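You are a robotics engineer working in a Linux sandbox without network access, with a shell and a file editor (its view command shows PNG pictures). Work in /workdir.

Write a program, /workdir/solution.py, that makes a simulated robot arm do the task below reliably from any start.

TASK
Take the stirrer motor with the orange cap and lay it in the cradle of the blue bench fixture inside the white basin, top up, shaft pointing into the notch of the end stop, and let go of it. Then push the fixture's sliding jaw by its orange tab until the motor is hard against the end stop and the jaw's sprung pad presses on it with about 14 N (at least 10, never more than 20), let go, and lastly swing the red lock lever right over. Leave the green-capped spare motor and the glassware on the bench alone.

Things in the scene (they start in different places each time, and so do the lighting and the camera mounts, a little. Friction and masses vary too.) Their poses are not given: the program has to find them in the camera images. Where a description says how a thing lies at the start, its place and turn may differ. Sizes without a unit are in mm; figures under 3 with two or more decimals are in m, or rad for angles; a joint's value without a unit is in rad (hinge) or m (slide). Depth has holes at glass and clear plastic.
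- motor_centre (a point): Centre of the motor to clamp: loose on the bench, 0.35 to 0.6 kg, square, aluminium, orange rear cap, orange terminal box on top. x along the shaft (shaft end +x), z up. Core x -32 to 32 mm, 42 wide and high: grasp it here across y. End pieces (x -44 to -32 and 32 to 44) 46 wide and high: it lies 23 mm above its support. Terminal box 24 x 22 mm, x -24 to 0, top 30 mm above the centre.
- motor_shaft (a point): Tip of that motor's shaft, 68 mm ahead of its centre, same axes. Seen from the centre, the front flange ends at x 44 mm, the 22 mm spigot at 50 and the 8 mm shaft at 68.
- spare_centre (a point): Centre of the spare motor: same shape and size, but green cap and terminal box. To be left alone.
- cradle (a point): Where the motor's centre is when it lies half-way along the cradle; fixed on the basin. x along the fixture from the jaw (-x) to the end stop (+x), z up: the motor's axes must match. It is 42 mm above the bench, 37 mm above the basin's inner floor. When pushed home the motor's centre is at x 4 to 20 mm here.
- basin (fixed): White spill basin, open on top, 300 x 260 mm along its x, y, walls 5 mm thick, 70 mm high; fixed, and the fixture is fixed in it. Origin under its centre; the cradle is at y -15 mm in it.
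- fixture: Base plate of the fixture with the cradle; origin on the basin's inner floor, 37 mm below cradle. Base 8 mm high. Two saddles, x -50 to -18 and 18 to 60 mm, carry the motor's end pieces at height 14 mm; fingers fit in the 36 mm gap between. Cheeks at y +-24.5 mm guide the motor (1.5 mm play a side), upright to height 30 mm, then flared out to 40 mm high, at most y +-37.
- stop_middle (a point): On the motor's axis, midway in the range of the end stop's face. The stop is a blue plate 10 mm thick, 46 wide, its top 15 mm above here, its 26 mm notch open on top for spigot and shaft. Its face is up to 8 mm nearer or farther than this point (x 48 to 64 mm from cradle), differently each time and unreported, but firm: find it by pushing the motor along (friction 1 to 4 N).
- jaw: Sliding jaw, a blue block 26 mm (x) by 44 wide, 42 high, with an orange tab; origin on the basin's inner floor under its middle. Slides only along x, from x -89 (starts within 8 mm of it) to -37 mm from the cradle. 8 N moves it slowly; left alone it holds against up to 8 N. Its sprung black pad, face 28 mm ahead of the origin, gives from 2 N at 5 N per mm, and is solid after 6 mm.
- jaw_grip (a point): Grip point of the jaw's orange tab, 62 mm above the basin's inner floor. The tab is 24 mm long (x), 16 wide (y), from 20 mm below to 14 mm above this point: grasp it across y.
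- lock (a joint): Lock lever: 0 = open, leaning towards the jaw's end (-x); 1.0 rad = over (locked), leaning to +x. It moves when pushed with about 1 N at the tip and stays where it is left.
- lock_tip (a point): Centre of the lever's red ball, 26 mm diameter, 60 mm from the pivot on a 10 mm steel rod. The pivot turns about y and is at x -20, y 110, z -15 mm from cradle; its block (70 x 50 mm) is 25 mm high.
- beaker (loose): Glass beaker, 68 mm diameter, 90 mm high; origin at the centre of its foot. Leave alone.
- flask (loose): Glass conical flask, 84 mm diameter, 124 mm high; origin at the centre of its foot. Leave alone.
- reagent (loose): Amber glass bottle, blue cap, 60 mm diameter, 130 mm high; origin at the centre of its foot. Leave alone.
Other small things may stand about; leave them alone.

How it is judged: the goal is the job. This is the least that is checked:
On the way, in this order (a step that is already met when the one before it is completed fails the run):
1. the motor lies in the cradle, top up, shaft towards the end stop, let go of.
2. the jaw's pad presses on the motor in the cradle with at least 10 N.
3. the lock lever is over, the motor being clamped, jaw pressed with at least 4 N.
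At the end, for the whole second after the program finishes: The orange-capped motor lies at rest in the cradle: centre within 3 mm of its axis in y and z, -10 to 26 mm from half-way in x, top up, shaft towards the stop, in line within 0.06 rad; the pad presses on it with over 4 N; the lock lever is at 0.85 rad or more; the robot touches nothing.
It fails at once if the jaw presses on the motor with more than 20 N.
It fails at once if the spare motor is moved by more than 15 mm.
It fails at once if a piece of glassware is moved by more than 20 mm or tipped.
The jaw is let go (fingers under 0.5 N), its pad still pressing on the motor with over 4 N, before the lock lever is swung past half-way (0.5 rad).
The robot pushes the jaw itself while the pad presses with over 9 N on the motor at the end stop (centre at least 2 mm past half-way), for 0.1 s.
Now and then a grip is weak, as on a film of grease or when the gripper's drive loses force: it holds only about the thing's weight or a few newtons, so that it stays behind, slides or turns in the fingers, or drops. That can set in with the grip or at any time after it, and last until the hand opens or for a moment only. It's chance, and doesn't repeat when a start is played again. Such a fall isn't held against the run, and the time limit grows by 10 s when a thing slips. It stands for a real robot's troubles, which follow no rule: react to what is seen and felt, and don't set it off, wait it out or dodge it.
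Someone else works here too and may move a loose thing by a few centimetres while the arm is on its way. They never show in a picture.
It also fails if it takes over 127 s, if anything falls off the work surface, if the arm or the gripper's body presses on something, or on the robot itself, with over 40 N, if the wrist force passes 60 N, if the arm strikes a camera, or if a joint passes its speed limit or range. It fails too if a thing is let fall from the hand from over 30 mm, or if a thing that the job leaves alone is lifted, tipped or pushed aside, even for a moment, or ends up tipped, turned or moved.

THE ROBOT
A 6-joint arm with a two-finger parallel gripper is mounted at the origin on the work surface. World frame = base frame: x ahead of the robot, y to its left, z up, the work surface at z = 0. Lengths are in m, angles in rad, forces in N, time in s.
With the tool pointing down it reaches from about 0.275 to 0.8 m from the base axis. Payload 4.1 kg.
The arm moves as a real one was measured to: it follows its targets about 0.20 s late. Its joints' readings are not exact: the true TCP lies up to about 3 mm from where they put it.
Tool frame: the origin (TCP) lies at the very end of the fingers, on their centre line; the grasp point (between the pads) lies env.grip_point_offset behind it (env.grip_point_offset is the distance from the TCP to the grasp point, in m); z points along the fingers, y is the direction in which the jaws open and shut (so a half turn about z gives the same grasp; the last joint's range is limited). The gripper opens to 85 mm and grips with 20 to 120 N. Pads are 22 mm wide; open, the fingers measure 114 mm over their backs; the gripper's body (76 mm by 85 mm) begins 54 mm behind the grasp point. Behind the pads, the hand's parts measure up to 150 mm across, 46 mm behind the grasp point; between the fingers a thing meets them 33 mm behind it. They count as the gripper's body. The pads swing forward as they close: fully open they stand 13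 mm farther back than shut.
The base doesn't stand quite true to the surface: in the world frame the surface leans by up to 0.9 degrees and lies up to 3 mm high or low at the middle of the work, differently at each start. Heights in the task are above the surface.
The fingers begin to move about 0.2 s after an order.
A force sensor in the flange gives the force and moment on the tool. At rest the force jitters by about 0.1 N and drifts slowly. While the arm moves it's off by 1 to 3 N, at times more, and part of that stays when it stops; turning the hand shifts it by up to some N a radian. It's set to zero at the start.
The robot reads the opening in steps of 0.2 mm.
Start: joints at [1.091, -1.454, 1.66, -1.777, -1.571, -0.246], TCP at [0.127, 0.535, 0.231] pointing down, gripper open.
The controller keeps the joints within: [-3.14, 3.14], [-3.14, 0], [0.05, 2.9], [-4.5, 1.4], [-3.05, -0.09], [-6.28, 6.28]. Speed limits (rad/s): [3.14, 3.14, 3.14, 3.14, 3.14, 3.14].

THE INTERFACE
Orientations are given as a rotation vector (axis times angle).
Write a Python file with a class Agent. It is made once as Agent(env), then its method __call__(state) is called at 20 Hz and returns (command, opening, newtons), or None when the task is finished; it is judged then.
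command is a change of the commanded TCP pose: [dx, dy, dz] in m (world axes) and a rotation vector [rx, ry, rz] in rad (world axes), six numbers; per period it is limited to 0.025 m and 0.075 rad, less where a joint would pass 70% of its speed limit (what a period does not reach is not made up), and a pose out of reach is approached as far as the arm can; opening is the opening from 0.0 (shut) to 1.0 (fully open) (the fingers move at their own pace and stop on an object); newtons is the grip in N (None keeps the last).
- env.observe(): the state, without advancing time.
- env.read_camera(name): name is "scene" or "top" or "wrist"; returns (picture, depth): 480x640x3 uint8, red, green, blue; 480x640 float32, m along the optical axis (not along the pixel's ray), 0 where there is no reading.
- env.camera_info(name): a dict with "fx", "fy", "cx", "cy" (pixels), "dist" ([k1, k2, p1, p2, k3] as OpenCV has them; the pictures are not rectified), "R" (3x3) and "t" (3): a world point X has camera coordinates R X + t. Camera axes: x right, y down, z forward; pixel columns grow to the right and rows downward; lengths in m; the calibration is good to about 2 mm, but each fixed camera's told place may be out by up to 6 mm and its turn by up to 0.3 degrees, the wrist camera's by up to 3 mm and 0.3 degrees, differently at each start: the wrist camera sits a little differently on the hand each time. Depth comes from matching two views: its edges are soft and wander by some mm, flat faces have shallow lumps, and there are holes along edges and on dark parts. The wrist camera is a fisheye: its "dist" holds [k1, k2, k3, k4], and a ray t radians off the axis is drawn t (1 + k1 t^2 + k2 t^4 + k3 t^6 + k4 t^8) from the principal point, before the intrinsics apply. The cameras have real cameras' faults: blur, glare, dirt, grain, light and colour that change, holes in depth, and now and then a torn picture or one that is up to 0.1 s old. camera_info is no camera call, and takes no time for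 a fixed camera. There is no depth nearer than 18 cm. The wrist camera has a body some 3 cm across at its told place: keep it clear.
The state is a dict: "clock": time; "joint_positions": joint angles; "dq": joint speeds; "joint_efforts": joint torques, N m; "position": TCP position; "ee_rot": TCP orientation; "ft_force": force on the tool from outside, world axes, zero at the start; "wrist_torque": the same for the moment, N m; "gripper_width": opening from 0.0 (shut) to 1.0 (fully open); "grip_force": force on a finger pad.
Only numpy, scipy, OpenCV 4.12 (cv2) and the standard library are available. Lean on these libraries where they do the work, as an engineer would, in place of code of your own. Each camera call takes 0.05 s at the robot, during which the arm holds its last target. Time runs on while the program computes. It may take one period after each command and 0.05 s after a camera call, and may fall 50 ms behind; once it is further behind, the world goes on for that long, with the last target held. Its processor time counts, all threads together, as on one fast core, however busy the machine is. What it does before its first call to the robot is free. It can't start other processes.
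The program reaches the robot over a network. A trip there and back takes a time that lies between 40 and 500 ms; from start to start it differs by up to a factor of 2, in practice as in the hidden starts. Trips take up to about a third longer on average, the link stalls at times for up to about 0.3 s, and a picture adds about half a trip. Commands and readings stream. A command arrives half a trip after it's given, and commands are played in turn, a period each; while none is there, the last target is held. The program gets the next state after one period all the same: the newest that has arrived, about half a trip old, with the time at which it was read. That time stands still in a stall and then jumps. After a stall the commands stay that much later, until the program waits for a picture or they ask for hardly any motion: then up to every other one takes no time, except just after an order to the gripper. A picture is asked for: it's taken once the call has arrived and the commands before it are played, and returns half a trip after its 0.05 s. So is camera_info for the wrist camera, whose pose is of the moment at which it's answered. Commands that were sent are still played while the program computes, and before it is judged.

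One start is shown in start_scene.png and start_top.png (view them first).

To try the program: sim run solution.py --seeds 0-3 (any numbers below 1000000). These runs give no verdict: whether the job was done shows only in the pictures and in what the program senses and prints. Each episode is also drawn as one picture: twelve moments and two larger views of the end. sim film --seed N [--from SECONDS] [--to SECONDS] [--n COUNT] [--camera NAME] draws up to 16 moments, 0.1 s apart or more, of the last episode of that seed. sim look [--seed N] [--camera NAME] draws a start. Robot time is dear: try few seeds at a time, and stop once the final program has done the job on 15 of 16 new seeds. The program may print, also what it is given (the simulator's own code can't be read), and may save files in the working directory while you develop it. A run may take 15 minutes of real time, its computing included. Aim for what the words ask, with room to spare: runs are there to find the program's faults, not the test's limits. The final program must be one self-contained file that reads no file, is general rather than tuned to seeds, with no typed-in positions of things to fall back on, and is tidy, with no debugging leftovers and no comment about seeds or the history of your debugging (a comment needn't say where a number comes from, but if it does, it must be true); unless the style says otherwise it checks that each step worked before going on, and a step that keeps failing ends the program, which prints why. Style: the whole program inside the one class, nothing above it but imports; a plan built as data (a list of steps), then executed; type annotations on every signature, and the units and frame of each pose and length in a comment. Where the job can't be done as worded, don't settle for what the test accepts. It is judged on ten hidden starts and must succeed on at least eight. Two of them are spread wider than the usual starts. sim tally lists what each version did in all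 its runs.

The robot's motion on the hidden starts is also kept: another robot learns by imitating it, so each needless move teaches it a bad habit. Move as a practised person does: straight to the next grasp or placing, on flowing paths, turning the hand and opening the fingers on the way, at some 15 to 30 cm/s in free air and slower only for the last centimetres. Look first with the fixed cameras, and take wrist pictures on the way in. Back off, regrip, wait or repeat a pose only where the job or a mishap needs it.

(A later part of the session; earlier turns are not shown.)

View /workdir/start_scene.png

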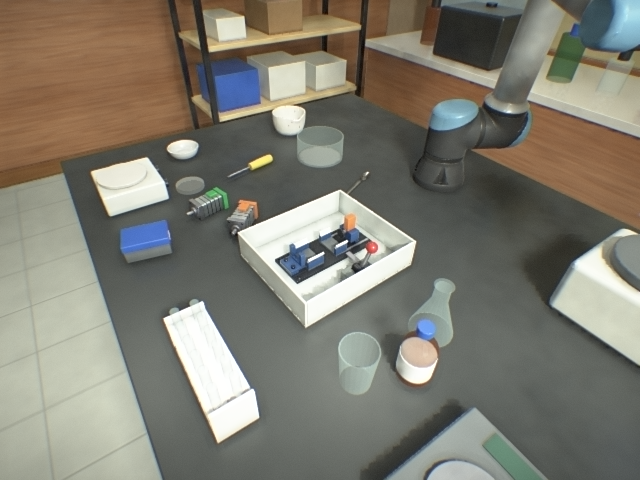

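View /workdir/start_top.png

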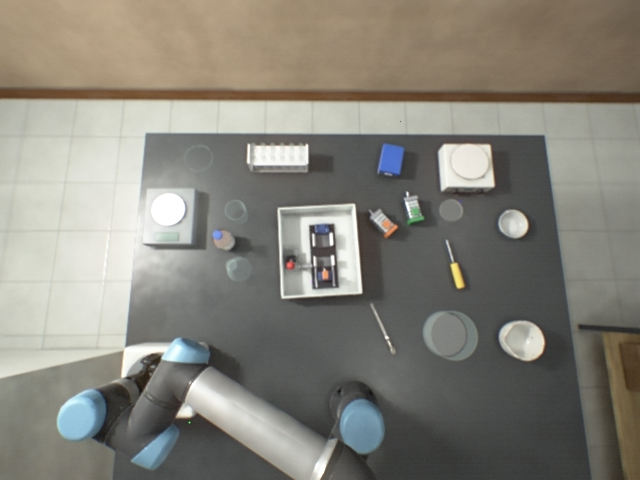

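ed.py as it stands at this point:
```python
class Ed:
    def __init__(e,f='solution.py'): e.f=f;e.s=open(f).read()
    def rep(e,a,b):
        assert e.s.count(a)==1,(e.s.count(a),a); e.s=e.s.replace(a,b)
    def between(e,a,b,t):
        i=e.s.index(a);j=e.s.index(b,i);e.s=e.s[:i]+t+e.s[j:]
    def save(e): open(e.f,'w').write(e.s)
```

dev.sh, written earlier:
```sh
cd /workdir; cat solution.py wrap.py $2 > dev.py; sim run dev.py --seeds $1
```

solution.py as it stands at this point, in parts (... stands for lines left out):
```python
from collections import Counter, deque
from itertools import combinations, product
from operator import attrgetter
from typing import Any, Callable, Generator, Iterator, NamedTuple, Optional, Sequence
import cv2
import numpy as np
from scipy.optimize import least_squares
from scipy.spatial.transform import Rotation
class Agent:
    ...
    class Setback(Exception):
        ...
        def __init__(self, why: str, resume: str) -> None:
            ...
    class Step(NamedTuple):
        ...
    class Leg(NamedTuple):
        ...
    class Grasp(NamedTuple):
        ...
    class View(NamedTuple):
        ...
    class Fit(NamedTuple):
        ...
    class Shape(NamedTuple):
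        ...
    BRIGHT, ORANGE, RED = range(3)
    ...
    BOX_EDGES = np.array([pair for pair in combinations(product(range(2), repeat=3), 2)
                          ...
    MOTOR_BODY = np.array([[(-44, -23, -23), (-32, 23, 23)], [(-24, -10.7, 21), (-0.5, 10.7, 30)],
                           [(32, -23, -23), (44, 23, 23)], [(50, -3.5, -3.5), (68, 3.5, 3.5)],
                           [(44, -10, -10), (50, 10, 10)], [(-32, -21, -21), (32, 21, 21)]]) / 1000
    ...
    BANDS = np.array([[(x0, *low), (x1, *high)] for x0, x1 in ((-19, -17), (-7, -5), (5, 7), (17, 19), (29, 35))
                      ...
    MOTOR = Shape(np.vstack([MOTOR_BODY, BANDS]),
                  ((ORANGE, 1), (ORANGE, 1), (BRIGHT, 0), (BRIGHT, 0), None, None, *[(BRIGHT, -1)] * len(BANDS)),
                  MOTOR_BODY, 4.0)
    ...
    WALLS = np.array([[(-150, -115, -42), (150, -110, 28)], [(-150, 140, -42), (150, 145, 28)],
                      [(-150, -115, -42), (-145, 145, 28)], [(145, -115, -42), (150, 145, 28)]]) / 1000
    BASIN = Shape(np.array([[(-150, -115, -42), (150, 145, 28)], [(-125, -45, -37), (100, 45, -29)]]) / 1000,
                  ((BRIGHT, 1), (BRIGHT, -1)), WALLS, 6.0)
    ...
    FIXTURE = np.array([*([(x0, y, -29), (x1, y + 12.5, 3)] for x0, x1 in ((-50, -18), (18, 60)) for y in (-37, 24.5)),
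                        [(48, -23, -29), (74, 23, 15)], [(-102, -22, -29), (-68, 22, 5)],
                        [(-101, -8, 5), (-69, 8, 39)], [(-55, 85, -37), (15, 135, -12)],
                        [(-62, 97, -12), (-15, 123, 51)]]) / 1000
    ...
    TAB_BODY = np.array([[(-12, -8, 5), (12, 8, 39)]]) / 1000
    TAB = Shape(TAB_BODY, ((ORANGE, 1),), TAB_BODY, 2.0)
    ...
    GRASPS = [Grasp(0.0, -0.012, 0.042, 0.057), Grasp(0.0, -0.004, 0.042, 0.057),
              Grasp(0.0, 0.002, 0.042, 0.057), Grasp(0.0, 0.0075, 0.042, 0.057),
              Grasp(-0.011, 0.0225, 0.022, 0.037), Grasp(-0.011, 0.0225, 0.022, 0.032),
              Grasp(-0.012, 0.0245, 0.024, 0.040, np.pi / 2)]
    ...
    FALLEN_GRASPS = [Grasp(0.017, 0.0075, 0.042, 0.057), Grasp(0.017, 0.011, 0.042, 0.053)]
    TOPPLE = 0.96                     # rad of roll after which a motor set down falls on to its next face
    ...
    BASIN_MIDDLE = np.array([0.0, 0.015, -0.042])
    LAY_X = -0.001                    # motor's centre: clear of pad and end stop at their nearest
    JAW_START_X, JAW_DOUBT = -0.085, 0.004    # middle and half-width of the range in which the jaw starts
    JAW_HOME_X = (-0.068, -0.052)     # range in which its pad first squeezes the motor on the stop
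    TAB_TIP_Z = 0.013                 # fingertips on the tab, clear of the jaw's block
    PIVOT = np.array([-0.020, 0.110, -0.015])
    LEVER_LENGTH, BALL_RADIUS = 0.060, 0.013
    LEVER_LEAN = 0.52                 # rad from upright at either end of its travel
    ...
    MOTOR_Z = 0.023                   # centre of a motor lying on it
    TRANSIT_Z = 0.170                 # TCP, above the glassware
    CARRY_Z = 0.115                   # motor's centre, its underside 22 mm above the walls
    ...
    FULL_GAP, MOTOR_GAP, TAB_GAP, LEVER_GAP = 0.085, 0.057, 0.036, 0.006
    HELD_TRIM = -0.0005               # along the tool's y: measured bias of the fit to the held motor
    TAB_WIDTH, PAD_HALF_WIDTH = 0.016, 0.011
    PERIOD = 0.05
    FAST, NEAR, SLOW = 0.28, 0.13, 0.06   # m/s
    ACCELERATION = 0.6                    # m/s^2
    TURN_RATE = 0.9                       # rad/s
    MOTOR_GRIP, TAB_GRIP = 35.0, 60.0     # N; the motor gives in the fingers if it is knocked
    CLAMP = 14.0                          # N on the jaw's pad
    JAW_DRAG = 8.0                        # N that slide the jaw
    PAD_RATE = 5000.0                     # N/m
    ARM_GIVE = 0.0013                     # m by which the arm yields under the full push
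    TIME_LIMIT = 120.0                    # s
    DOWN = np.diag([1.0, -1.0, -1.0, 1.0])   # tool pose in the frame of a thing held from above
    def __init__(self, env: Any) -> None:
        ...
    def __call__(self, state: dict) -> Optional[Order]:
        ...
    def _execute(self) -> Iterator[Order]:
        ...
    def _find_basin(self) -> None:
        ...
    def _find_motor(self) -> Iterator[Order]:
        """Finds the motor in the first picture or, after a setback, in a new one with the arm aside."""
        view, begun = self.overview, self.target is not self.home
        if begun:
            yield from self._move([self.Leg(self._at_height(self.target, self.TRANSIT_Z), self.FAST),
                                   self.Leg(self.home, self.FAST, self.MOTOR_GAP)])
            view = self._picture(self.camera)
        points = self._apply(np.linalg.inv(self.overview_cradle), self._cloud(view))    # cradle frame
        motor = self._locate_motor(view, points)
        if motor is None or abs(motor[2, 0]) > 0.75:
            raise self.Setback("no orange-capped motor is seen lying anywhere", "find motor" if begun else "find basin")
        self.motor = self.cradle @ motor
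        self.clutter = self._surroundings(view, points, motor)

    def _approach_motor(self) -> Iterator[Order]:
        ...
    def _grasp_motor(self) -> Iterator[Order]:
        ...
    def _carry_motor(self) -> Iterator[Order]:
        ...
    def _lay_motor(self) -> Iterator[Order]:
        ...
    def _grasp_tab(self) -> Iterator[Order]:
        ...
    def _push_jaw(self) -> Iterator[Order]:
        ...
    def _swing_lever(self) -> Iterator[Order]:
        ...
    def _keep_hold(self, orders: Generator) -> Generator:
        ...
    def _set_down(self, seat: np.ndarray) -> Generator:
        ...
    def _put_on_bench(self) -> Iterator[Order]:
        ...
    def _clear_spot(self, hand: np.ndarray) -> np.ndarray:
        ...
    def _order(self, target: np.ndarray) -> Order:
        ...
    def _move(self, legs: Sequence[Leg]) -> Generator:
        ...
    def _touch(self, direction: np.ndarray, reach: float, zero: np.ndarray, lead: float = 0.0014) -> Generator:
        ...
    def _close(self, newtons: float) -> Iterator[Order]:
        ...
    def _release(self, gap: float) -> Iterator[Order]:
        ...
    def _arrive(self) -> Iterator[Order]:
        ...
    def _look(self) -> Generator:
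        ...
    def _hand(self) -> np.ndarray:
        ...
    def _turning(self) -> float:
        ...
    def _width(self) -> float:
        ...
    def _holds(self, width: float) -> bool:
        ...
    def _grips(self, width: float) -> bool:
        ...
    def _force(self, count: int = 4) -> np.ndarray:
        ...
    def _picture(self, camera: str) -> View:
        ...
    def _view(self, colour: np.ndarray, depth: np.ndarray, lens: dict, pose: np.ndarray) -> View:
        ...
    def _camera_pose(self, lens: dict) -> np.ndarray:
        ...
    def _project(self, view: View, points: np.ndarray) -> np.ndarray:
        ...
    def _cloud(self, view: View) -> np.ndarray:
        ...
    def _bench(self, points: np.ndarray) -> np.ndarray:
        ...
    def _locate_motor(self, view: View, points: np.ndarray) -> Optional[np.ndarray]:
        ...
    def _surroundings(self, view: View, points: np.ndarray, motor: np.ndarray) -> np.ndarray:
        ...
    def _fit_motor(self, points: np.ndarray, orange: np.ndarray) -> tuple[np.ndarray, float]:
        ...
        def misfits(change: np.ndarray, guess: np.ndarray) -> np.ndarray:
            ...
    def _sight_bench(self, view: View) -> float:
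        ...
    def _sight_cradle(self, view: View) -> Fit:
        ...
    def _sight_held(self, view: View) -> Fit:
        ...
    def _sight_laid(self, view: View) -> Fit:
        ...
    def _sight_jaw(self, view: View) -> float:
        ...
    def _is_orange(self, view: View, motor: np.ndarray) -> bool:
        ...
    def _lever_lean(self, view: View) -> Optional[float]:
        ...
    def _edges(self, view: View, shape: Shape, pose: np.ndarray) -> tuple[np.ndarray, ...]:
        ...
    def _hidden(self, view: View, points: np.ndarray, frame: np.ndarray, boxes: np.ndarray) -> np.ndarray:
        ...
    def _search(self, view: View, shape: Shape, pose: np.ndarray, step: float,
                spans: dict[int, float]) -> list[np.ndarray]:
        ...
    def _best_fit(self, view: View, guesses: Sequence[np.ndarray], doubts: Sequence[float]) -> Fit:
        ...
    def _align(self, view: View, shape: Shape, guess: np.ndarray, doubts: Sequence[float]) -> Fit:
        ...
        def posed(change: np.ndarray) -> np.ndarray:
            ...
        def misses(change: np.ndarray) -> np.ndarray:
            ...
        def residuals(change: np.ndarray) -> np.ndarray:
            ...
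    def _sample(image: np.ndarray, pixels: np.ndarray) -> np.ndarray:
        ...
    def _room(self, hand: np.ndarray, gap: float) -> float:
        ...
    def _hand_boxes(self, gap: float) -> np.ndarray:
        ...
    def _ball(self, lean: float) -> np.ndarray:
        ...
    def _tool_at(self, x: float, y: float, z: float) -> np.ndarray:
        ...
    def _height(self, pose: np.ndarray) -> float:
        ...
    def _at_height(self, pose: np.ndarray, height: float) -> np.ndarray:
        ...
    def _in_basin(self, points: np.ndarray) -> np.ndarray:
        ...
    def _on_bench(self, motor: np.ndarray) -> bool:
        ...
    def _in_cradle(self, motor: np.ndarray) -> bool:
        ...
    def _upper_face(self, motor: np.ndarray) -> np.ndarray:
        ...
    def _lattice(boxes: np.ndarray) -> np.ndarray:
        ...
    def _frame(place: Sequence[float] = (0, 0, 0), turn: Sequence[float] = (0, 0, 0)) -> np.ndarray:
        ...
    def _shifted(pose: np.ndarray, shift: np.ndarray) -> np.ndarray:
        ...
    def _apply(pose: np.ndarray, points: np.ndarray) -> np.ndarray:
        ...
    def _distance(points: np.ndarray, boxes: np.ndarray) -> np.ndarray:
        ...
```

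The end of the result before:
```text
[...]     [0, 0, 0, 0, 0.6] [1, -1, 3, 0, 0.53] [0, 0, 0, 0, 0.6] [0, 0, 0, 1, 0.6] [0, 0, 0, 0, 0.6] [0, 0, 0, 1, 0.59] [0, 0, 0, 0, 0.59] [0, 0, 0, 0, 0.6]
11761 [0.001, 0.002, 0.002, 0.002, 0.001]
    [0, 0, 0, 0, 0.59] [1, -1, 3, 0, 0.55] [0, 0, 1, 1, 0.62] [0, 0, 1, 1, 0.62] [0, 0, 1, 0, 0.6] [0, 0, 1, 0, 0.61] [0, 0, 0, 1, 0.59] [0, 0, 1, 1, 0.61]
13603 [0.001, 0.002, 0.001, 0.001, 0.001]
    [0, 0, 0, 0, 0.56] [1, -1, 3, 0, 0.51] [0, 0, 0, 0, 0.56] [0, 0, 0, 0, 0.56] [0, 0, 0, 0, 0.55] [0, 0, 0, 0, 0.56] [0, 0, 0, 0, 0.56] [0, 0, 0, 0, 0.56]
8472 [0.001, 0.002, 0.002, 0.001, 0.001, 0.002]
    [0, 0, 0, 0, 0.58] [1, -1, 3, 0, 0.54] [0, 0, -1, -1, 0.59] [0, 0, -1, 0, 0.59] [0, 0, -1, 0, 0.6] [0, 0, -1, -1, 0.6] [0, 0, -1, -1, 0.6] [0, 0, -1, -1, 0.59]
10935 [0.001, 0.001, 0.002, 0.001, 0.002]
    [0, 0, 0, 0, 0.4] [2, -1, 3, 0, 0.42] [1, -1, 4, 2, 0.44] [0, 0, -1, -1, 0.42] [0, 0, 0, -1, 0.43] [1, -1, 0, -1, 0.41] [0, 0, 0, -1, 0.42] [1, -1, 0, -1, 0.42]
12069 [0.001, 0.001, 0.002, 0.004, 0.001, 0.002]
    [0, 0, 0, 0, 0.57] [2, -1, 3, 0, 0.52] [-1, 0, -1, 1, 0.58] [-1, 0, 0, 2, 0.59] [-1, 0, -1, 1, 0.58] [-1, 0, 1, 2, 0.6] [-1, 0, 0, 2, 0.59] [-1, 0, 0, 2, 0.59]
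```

```bash
cd /workdir; python3 - <<'E'
from ed import Ed
e=Ed()
e.rep("""            yield from self._move([self.Leg(self._at_height(self.target, self.TRANSIT_Z), self.FAST),
                                   self.Leg(self.home, self.FAST, self.MOTOR_GAP)])""","""            clear = self._at_height(self.target, max(self.TRANSIT_Z, self._height(self.target)))
            yield from self._move([self.Leg(clear, self.FAST), self.Leg(self.home, self.FAST, self.MOTOR_GAP)])""")
e.save()
E
mk(){ cp x3.py xx.py; echo "WHEN=lambda s,P: $2" >> xx.py; bash dev.sh $1 xx.py | grep -v '^1 run'; }
mk 5 "P[1,3]>-0.135"; mk 6 "P[1,3]>-0.09"; mk 7 "P[1,3]>-0.04"
cat > x4.py <<'E'
_call=Agent.__call__
def _c(s,st):
    r=_call(s,st)
    if r is None: return r
    k=s.failures['push jaw']
    if s.D['step']=='push jaw' and r[1]==0:
        push=(s.free_force-st['ft_force'])@s.cradle[:3,0]
        if k==1 and push>14: s._late=True
        if k==0 or (k==1 and getattr(s,'_late',0)): return r[0],0.0175/0.085,r[2]
    return r
Agent.__call__=_c
E
bash dev.sh 12 x4.py
```

```text
seed 5: ran (23.12 s, 2.1 s of it while the program computed)
  peaks (forces smoothed over 0.04 s; joint_speed as a share of its limit): {'wrist_N': 13.21, 'joint_speed': 0.26}
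  printed:
    tag 12792
    inject 8.5333 [ 0.024 -0.122  0.062]
    9.3 s, carry motor: the motor slipped out of the fingers
    17.2 s, grasp motor: no room for the fingers beside the motor
    18.6 s, grasp motor: no room for the fingers beside the motor
    20.0 s, grasp motor: no room for the fingers beside the motor
    21.4 s, grasp motor: no room for the fingers beside the motor
    Giving up: 'grasp motor' failed 4 times.
seed 5 drawn, picture: /workdir/pics/film_29_5.png
seed 6: ran (61.54 s, 1.48 s of it while the program computed)
  peaks (forces smoothed over 0.04 s; joint_speed as a share of its limit): {'wrist_N': 25.39, 'joint_speed': 0.29}
  printed:
    tag 10826
    inject 8.4917 [ 0.025 -0.077  0.062]
    9.3 s, lay motor: the motor slipped out of the fingers
    29.3 s, grasp motor: the motor had to go back on the bench for a proper grasp
    The jaw's pad pressed with about 13.7 N.
    Done after 60.1 s.
seed 6 drawn, picture: /workdir/pics/film_30_6.png
seed 7: ran (60.49 s, 1.57 s of it while the program computed)
  peaks (forces smoothed over 0.04 s; joint_speed as a share of its limit): {'wrist_N': 24.73, 'joint_speed': 0.32}
  printed:
    tag 7836
    inject 9.6583 [ 0.016 -0.037  0.07 ]
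    10.5 s, lay motor: the motor slipped out of the fingers
    26.5 s, grasp motor: the motor had to go back on the bench for a proper grasp
    The jaw's pad pressed with about 13.6 N.
    Done after 59.0 s.
seed 7 drawn, picture: /workdir/pics/film_31_7.png
seed 12: ran (32.52 s, 0.62 s of it while the program computed)
  peaks (forces smoothed over 0.04 s; joint_speed as a share of its limit): {'wrist_N': 33.81, 'joint_speed': 0.24}
  printed:
    tag 11761
    16.8 s, push jaw: the fingers slip on the tab
    23.6 s, push jaw: the fingers slip on the tab
    The jaw's pad pressed with about 15.7 N.
    Done after 31.1 s.
seed 12 drawn, picture: /workdir/pics/film_32_12.png
1 run
```

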